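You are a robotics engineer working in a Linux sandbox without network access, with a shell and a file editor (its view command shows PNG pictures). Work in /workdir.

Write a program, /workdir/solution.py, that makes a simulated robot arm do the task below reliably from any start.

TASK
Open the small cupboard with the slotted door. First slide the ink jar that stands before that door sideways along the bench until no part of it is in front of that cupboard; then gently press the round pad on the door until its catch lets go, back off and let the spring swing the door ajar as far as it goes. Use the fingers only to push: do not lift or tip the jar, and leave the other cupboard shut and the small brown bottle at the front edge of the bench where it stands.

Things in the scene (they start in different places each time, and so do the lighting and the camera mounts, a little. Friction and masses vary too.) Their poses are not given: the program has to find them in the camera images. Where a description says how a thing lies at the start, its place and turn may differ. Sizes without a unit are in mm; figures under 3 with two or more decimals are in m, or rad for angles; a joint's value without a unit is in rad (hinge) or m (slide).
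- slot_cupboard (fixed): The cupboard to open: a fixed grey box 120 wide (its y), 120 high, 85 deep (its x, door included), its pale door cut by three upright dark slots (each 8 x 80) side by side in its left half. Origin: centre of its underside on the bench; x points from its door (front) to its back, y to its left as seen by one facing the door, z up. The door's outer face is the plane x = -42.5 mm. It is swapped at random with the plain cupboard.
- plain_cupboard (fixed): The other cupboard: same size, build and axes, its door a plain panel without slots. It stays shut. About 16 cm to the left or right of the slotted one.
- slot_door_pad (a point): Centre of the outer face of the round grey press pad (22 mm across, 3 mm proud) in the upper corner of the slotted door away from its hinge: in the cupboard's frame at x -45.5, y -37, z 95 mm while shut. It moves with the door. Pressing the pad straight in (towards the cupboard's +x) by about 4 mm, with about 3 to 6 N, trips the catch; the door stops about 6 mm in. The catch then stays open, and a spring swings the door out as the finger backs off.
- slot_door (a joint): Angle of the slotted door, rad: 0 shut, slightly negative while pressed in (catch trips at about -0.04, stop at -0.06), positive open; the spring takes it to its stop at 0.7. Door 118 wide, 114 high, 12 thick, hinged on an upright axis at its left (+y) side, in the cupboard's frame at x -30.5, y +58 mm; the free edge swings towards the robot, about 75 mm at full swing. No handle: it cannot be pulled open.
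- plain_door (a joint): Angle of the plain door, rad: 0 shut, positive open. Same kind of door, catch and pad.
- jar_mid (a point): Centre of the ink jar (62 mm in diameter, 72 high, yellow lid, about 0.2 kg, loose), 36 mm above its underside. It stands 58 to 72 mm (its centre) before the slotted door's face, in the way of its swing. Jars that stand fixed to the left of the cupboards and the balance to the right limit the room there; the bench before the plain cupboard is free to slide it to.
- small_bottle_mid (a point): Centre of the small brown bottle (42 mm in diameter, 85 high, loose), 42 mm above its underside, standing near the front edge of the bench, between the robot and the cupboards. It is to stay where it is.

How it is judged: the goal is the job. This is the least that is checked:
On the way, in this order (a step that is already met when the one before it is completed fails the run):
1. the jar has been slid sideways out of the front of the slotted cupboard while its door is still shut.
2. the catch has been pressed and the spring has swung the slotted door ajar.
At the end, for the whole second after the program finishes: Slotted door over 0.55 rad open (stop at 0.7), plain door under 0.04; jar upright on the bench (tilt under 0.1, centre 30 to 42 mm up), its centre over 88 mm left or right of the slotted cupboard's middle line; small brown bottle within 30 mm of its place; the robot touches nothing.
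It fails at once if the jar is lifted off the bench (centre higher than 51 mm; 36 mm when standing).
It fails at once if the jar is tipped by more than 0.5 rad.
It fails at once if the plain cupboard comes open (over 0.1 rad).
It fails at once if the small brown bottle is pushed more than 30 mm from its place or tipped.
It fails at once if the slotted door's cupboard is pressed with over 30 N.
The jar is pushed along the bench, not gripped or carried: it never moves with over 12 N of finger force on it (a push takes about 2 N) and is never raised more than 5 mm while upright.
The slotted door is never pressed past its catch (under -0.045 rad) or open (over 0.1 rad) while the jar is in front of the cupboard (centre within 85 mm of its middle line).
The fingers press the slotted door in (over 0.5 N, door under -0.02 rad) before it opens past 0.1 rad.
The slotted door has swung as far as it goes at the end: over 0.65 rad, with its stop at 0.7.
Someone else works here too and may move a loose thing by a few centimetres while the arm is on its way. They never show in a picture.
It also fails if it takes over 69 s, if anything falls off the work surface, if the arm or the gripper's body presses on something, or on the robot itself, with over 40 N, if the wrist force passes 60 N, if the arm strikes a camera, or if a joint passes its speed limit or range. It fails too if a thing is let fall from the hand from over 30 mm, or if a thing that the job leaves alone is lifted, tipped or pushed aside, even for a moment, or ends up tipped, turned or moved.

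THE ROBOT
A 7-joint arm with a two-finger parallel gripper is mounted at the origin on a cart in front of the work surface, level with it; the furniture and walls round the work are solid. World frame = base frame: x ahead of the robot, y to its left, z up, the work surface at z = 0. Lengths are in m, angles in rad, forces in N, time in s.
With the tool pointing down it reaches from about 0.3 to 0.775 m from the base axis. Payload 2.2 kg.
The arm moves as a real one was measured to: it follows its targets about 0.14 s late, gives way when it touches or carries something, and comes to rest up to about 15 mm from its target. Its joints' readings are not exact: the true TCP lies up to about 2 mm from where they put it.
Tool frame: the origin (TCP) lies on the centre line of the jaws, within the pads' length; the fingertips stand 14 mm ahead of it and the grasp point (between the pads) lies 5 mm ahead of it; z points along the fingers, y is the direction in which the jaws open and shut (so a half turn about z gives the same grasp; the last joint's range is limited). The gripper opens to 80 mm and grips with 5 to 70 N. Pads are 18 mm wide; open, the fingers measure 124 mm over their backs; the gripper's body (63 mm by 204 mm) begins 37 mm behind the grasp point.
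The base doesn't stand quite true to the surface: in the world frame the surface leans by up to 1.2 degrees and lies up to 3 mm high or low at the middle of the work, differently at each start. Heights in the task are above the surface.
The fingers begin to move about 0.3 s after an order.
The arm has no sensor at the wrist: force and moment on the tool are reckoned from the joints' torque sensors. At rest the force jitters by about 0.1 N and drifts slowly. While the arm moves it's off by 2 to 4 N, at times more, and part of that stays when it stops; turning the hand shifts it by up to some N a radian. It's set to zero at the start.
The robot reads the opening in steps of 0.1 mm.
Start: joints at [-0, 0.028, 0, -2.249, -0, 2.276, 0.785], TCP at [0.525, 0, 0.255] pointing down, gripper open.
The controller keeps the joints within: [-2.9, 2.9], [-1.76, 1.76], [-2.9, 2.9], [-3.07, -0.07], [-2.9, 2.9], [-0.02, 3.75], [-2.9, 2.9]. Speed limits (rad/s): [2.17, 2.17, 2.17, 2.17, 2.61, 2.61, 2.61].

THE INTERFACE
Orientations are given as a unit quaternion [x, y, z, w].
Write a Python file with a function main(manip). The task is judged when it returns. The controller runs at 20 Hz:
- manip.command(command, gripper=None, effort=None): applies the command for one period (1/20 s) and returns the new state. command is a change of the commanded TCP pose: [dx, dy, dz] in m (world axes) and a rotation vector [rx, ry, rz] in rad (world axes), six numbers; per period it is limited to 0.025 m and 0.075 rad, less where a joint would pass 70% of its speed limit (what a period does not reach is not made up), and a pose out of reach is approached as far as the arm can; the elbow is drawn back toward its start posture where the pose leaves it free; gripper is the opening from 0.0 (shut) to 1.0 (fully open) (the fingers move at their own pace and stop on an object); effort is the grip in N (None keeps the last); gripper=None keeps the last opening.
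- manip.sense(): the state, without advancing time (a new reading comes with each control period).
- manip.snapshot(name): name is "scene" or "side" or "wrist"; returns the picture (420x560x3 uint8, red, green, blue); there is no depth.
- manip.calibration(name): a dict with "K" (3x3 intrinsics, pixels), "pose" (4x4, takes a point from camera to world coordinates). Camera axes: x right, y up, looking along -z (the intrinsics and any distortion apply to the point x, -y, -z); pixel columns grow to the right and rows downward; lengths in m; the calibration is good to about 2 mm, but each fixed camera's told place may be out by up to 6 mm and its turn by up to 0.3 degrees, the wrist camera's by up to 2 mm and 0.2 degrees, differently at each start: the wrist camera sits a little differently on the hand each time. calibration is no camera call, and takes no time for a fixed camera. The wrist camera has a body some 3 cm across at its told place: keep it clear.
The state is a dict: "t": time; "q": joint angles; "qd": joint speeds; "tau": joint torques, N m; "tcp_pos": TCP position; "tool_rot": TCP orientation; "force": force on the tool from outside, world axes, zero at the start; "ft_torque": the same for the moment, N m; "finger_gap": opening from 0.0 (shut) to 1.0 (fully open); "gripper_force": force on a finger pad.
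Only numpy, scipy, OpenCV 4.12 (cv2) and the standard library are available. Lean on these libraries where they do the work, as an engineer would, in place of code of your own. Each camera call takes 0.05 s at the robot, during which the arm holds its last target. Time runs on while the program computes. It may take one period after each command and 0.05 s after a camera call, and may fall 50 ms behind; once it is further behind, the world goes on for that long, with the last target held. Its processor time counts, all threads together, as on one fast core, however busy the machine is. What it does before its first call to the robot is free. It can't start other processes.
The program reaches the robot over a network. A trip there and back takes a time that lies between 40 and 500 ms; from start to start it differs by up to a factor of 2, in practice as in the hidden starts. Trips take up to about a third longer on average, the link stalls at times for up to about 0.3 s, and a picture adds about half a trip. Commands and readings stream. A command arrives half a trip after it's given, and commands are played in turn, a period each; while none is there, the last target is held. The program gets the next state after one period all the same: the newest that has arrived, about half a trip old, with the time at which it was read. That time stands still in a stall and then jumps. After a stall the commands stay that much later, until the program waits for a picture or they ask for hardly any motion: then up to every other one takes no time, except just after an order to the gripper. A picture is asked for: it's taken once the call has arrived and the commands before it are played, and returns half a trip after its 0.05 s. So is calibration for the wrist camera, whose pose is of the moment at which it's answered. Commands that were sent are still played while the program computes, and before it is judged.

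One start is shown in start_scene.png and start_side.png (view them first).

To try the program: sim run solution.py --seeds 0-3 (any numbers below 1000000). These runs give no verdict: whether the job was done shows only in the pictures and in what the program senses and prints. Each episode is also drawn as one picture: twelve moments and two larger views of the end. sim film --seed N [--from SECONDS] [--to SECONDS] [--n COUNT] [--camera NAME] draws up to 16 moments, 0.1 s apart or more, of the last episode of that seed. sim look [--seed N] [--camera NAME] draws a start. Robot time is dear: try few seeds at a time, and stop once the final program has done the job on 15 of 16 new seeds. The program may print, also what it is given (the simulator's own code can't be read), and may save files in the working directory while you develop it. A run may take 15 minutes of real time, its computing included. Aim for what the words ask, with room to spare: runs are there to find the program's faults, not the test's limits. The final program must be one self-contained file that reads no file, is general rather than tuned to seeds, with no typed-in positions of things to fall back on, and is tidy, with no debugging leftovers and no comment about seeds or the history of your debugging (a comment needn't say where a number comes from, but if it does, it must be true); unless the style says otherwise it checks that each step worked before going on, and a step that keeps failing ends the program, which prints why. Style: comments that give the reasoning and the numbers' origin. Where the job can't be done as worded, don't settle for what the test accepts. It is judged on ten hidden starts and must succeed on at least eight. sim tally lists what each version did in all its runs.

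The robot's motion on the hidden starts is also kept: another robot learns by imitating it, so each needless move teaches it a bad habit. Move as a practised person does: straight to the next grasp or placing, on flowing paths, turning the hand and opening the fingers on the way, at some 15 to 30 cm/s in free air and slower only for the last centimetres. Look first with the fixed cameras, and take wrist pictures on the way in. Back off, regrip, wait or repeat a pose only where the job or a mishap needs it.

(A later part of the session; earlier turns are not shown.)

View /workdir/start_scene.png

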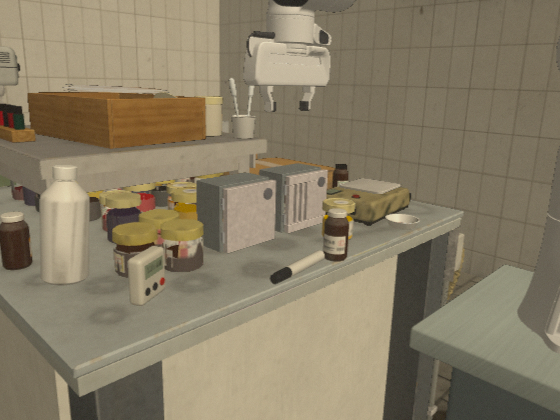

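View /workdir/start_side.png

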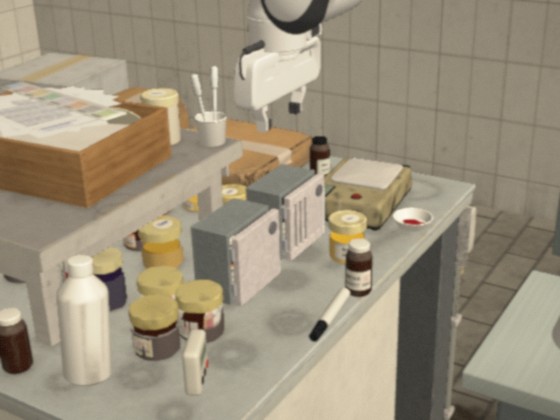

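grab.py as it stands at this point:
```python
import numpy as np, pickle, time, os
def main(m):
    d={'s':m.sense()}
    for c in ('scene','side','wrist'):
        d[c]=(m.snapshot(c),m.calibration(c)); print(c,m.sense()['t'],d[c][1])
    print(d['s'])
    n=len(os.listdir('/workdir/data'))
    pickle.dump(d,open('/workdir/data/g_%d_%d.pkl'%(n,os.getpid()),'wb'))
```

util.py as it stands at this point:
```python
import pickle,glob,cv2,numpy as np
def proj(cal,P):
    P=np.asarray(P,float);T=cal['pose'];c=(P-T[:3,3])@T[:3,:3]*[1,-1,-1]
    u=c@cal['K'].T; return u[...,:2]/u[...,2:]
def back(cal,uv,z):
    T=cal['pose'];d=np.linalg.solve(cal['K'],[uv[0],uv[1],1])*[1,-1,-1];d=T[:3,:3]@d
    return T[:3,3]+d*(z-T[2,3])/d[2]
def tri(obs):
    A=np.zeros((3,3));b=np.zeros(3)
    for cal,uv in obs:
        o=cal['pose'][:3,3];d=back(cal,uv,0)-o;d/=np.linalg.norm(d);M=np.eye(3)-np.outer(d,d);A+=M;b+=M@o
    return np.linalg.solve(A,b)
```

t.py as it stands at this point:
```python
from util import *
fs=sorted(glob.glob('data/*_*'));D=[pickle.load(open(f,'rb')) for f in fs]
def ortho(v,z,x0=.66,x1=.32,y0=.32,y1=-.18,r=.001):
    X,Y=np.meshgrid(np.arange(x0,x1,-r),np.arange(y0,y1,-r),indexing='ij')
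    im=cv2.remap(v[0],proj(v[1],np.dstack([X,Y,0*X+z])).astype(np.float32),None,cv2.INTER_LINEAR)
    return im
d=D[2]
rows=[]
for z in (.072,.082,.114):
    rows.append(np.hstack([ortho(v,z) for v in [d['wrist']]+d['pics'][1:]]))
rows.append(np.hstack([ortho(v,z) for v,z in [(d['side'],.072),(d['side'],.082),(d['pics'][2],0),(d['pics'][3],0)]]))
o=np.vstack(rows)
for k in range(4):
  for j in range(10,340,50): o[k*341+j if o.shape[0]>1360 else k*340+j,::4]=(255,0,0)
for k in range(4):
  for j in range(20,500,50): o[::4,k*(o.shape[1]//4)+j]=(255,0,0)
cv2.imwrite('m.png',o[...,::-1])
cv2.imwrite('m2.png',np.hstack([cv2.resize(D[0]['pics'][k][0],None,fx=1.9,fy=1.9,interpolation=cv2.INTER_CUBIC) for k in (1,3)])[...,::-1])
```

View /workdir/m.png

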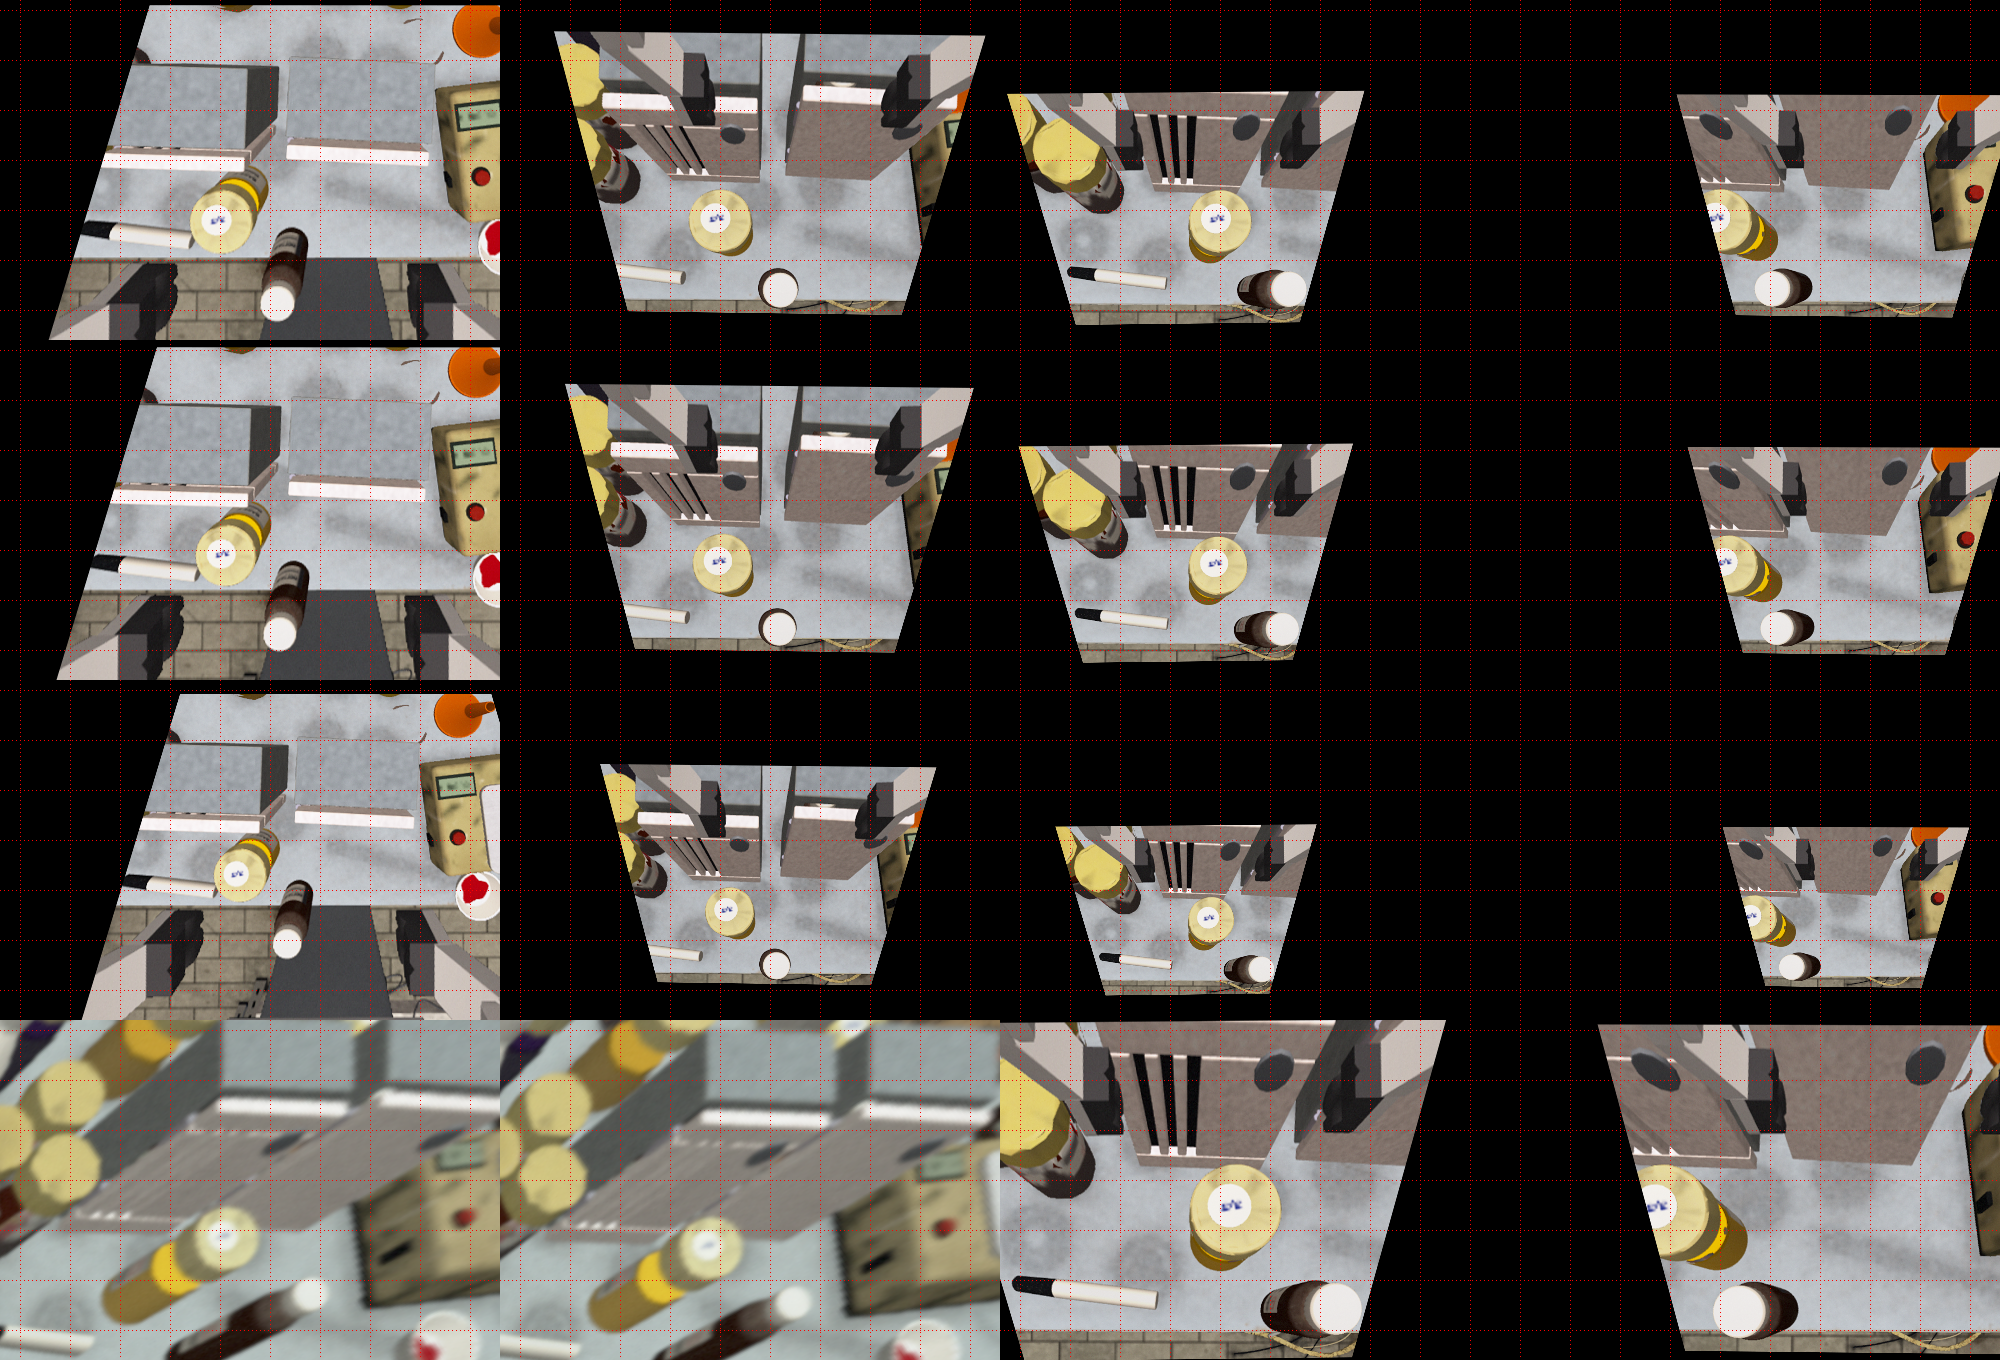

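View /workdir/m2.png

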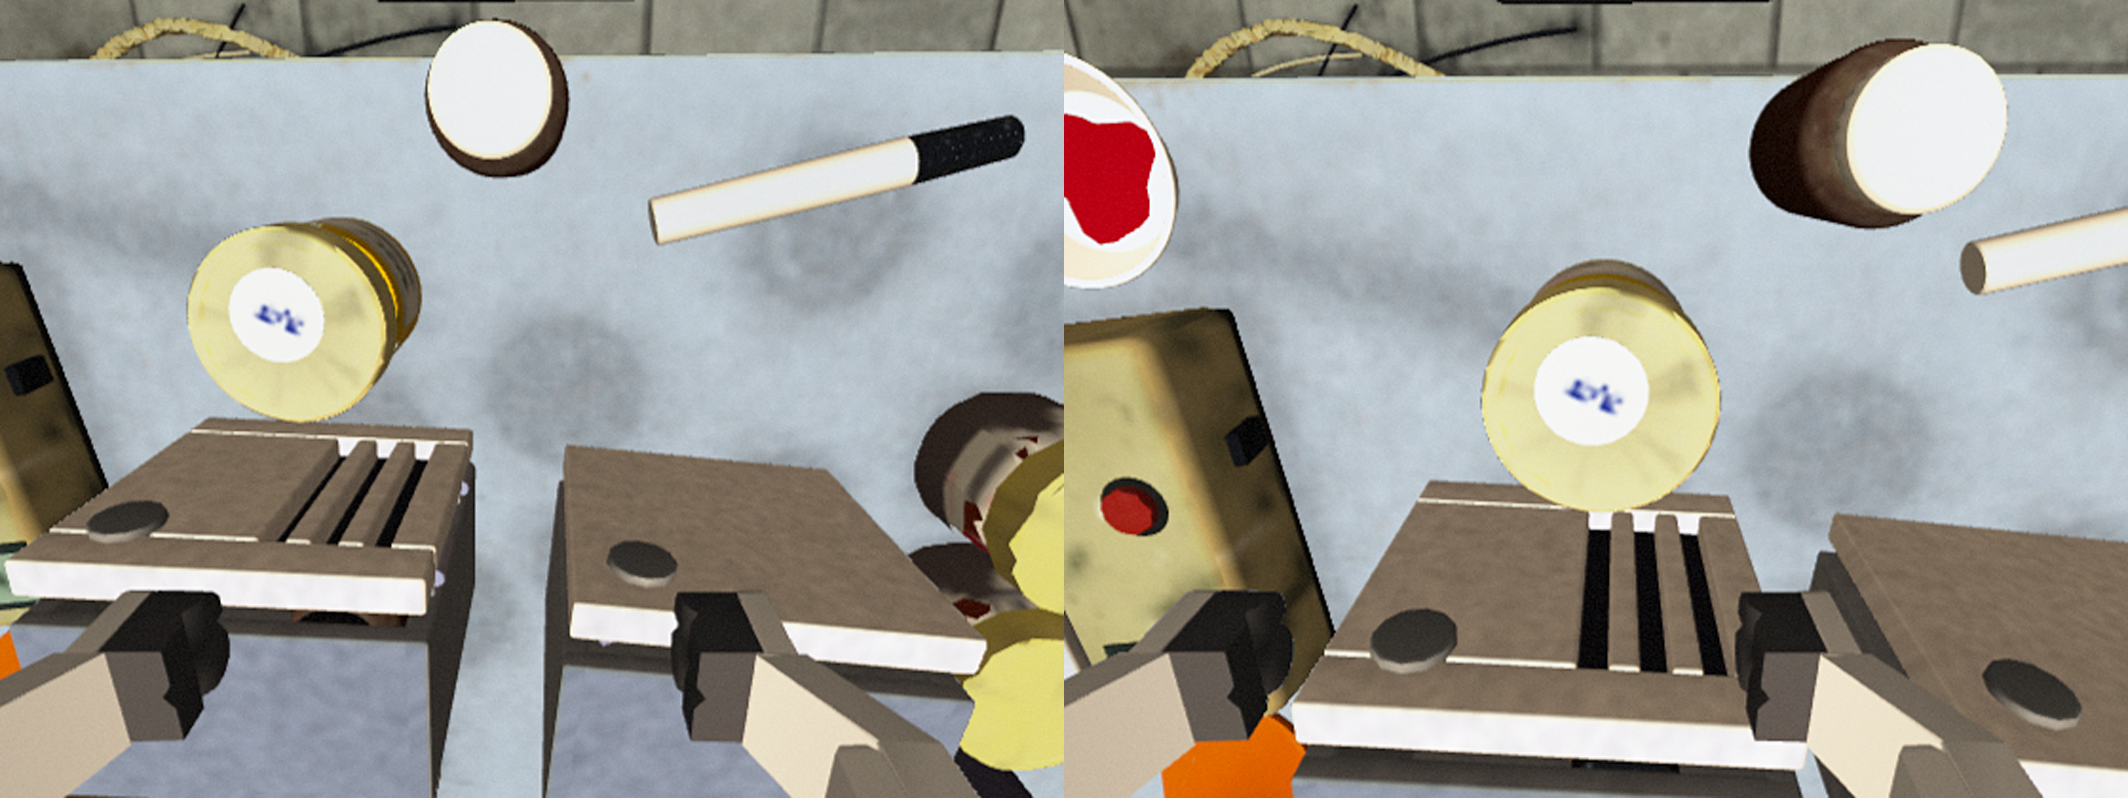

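```bash
cd /workdir; sim run grab.py --seeds 8-19 | grep -c ran; cat > t.py <<'E'
from util import *
fs=sorted(glob.glob('data/g_*'),key=lambda f:int(f.split('_')[1]))[4:];D=[pickle.load(open(f,'rb')) for f in fs]
cv2.imwrite('m.png',np.vstack([np.hstack([d['wrist'][0][:400] for d in D[k:k+3]]) for k in range(0,12,3)])[...,::-1])
cv2.imwrite('m2.png',np.vstack([np.hstack([cv2.resize(d['scene'][0][140:300,150:400],None,fx=2,fy=2,interpolation=cv2.INTER_CUBIC) for d in D[k:k+3]]) for k in range(0,12,3)])[...,::-1])
E
python3 t.py
```

View /workdir/m.png

View /workdir/m2.png

```text
12
```

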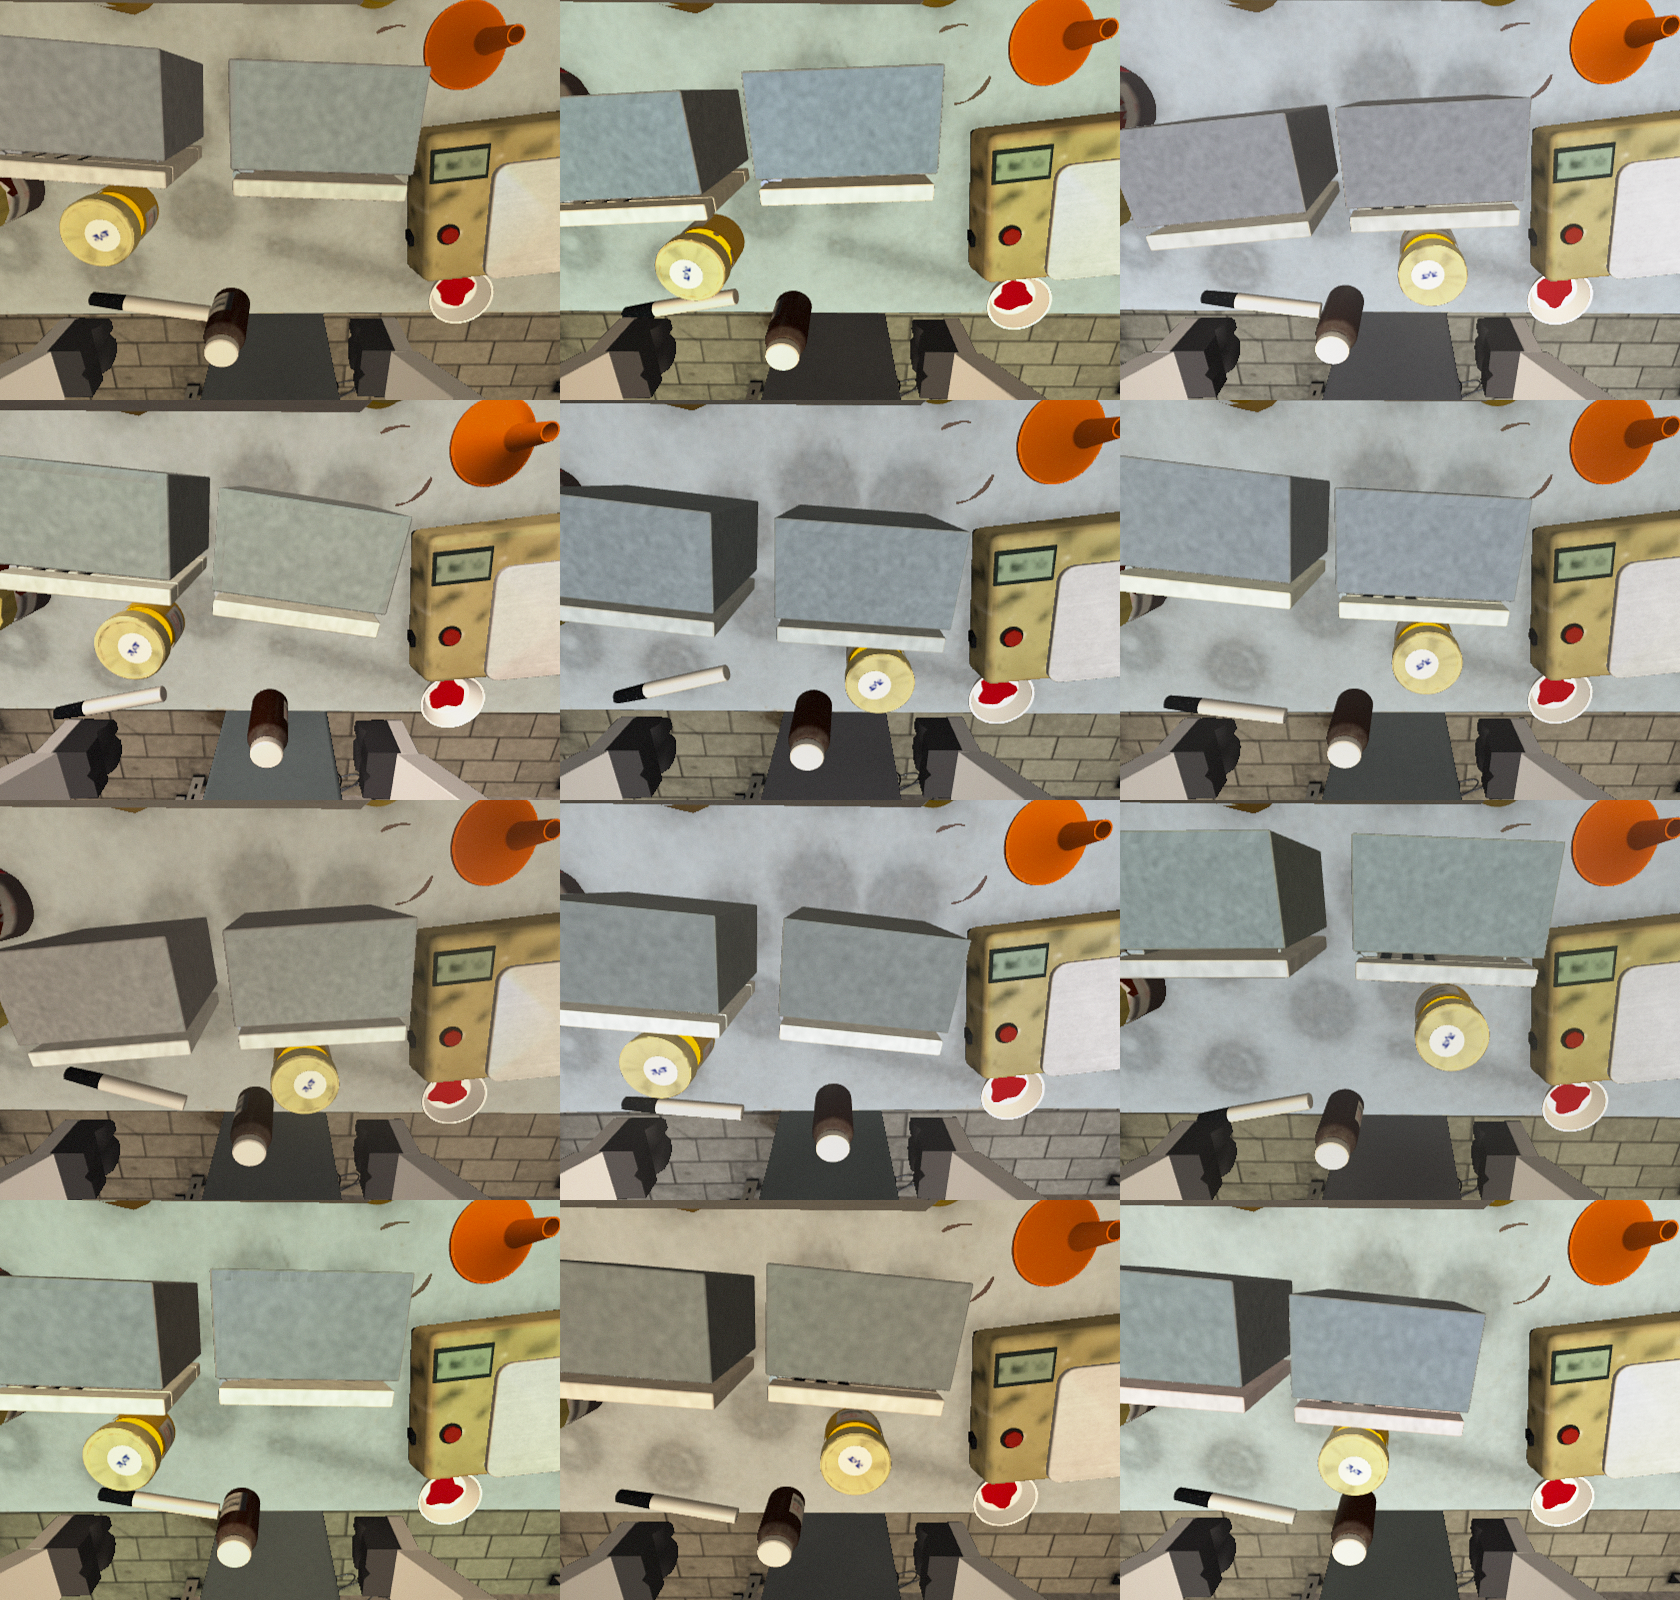

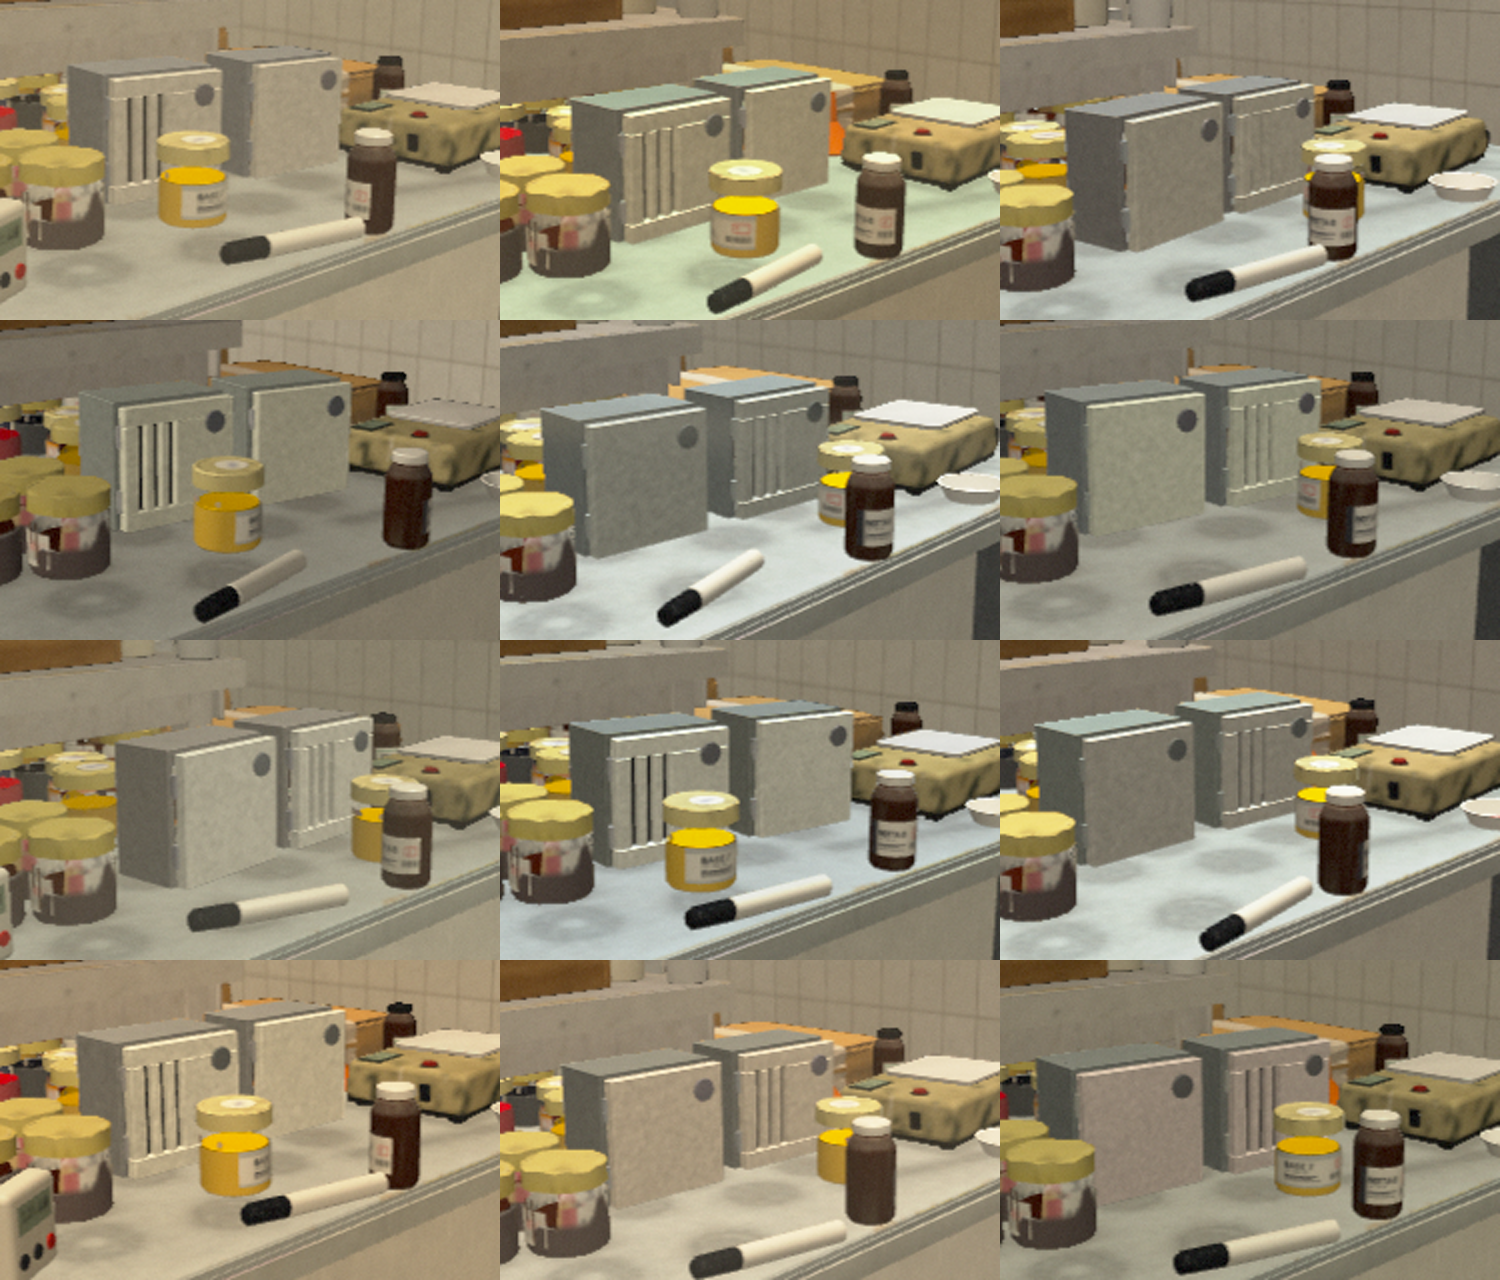

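```bash
cd /workdir; cat > per.py <<'E'
import cv2
import numpy as np
from scipy.optimize import least_squares
from scipy.spatial.transform import Rotation
cv2.setNumThreads(1)
MM=1e-3
class View:
    def __init__(self, image, K, pose):
        self.rgb = image.astype(np.float32)
        self.grey = cv2.cvtColor(self.rgb, cv2.COLOR_RGB2GRAY)
        self.K, self.pose = K, pose
    def project(self, points, shift=(0,0,0)):
        cam = ((points - self.pose[:3, 3]) @ self.pose[:3, :3] - shift) * (1, -1, -1)
        pix = cam @ self.K.T
        return pix[..., :2] / np.maximum(pix[..., 2:], 1e-3)
    def sample(self, image, pix):
        return cv2.remap(image, pix.astype(np.float32), None, cv2.INTER_LINEAR,
                         borderMode=cv2.BORDER_CONSTANT, borderValue=(np.nan,) * 3)
def rot2(a): return np.array([[np.cos(a),-np.sin(a)],[np.sin(a),np.cos(a)]])
def plane(c,yaw,xs,ys,z):
    g=np.stack(np.meshgrid(xs,ys,indexing='ij'),-1)@rot2(yaw).T+c
    return np.dstack([g,np.full(g.shape[:2],z)])
def find_doors(view):
    step=2*MM
    c=view.pose[:2,3]-[.07,0]
    xs,ys=np.arange(-.12,.12,step),np.arange(-.22,.26,step)
    found=[]
    for yaw in np.arange(-.3,.301,.03):
        P=plane(c,yaw,xs,ys,.117)
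        g=view.sample(view.grey,view.project(P))
        seen=np.isfinite(g); g=np.nan_to_num(g,nan=255.)
        strip=cv2.blur(g,(1,5)); band=cv2.blur(g,(1,3))
        ridge=np.clip(strip-np.maximum(np.roll(band,5,0),np.roll(band,-5,0)),0,15)*seen
        n=cv2.blur(seen.astype(np.float32),(57,1))
        score=cv2.blur(ridge,(57,1))/np.maximum(n,.5)
        ends=cv2.blur(ridge,(5,1))
        score+=.3*(np.roll(ends,26,1)-np.roll(ends,32,1)-np.roll(ends,-32,1))
        found.append((score,P,yaw))
    out=[]
    for _ in range(2):
        s,P,yaw=max(found,key=lambda f:f[0].max())
        p=P[np.unravel_index(s.argmax(),s.shape)][:2]
        out.append((np.r_[p+rot2(yaw)@[.0365,0],yaw],s.max()))
        for s,P,_ in found: s[np.abs(P[...,1]-p[1])<.12]=0
    return out
E
cat > t.py <<'E'
from util import *; from per import *; import time
fs=sorted(glob.glob('data/*_*'));D=[pickle.load(open(f,'rb')) for f in fs]
ims=[]
for d in D:
    v=View(d['wrist'][0],**d['wrist'][1]);t=time.time();o=find_doors(v);print([(p.round(3).tolist(),round(float(s),1)) for p,s in o],round(time.time()-t,3))
    im=d['wrist'][0].copy()
    for p,s in o:
        for x0,x1,w,z in((-.0425,-.0305,.059,.117),(-.0225,.0425,.06,.12)):
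            c=np.array([[x0,-w],[x0,w],[x1,w],[x1,-w]])@rot2(p[2]).T+p[:2]
            cv2.polylines(im,[v.project(np.c_[c,[z]*4]).round().astype(np.int32)],True,(255,0,0))
    ims.append(im[:300])
cv2.imwrite('m.png',np.vstack([np.hstack(ims[k:k+4]) for k in range(0,20,4)])[...,::-1])
E
python3 t.py
```

View /workdir/m.png

```text
[([0.558, 0.147, -0.21], 19.5), ([0.54, -0.038, -0.03], 19.5)] 0.097
[([0.563, -0.007, -0.12], 19.5), ([0.578, 0.162, -0.15], 19.5)] 0.087
[([0.681, 0.135, -0.0], 19.5), ([0.557, -0.033, -0.0], 19.4)] 0.087
[([0.578, 0.103, -0.09], 19.5), ([0.579, -0.043, -0.0], 19.5)] 0.086
[([0.681, 0.137, -0.0], 19.5), ([0.58, -0.036, 0.03], 19.5)] 0.087
[([0.681, 0.135, -0.0], 19.5), ([0.548, -0.037, 0.03], 19.4)] 0.086
[([0.553, -0.033, -0.18], 19.5), ([0.577, 0.11, -0.06], 19.2)] 0.087
[([0.551, 0.124, -0.18], 19.5), ([0.682, -0.114, -0.03], 19.2)] 0.093
[([0.571, 0.11, -0.15], 19.5), ([0.555, -0.034, -0.12], 19.5)] 0.087
[([0.525, 0.109, 0.03], 19.5), ([0.536, -0.043, 0.03], 19.5)] 0.086
[([0.55, 0.122, -0.09], 19.5), ([0.682, -0.114, -0.03], 19.5)] 0.091
[([0.582, -0.047, -0.03], 19.5), ([0.681, 0.137, -0.0], 19.5)] 0.088
[([0.571, -0.034, -0.03], 19.5), ([0.565, 0.128, -0.12], 19.5)] 0.089
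[([0.576, 0.157, -0.24], 19.5), ([0.566, -0.027, -0.06], 19.5)] 0.088
[([0.571, 0.156, -0.24], 19.5), ([0.549, -0.006, -0.15], 19.5)] 0.086
[([0.547, 0.166, -0.21], 19.5), ([0.53, -0.023, -0.18], 19.5)] 0.086
[([0.584, 0.156, -0.21], 19.5), ([0.682, -0.114, -0.03], 19.5)] 0.087
[([0.581, 0.106, -0.06], 19.5), ([0.572, -0.046, 0.03], 19.5)] 0.088
[([0.588, 0.139, -0.18], 19.5), ([0.682, -0.114, -0.03], 19.4)] 0.088
[([0.681, 0.137, -0.0], 19.5), ([0.567, -0.02, 0.03], 19.5)] 0.083
```

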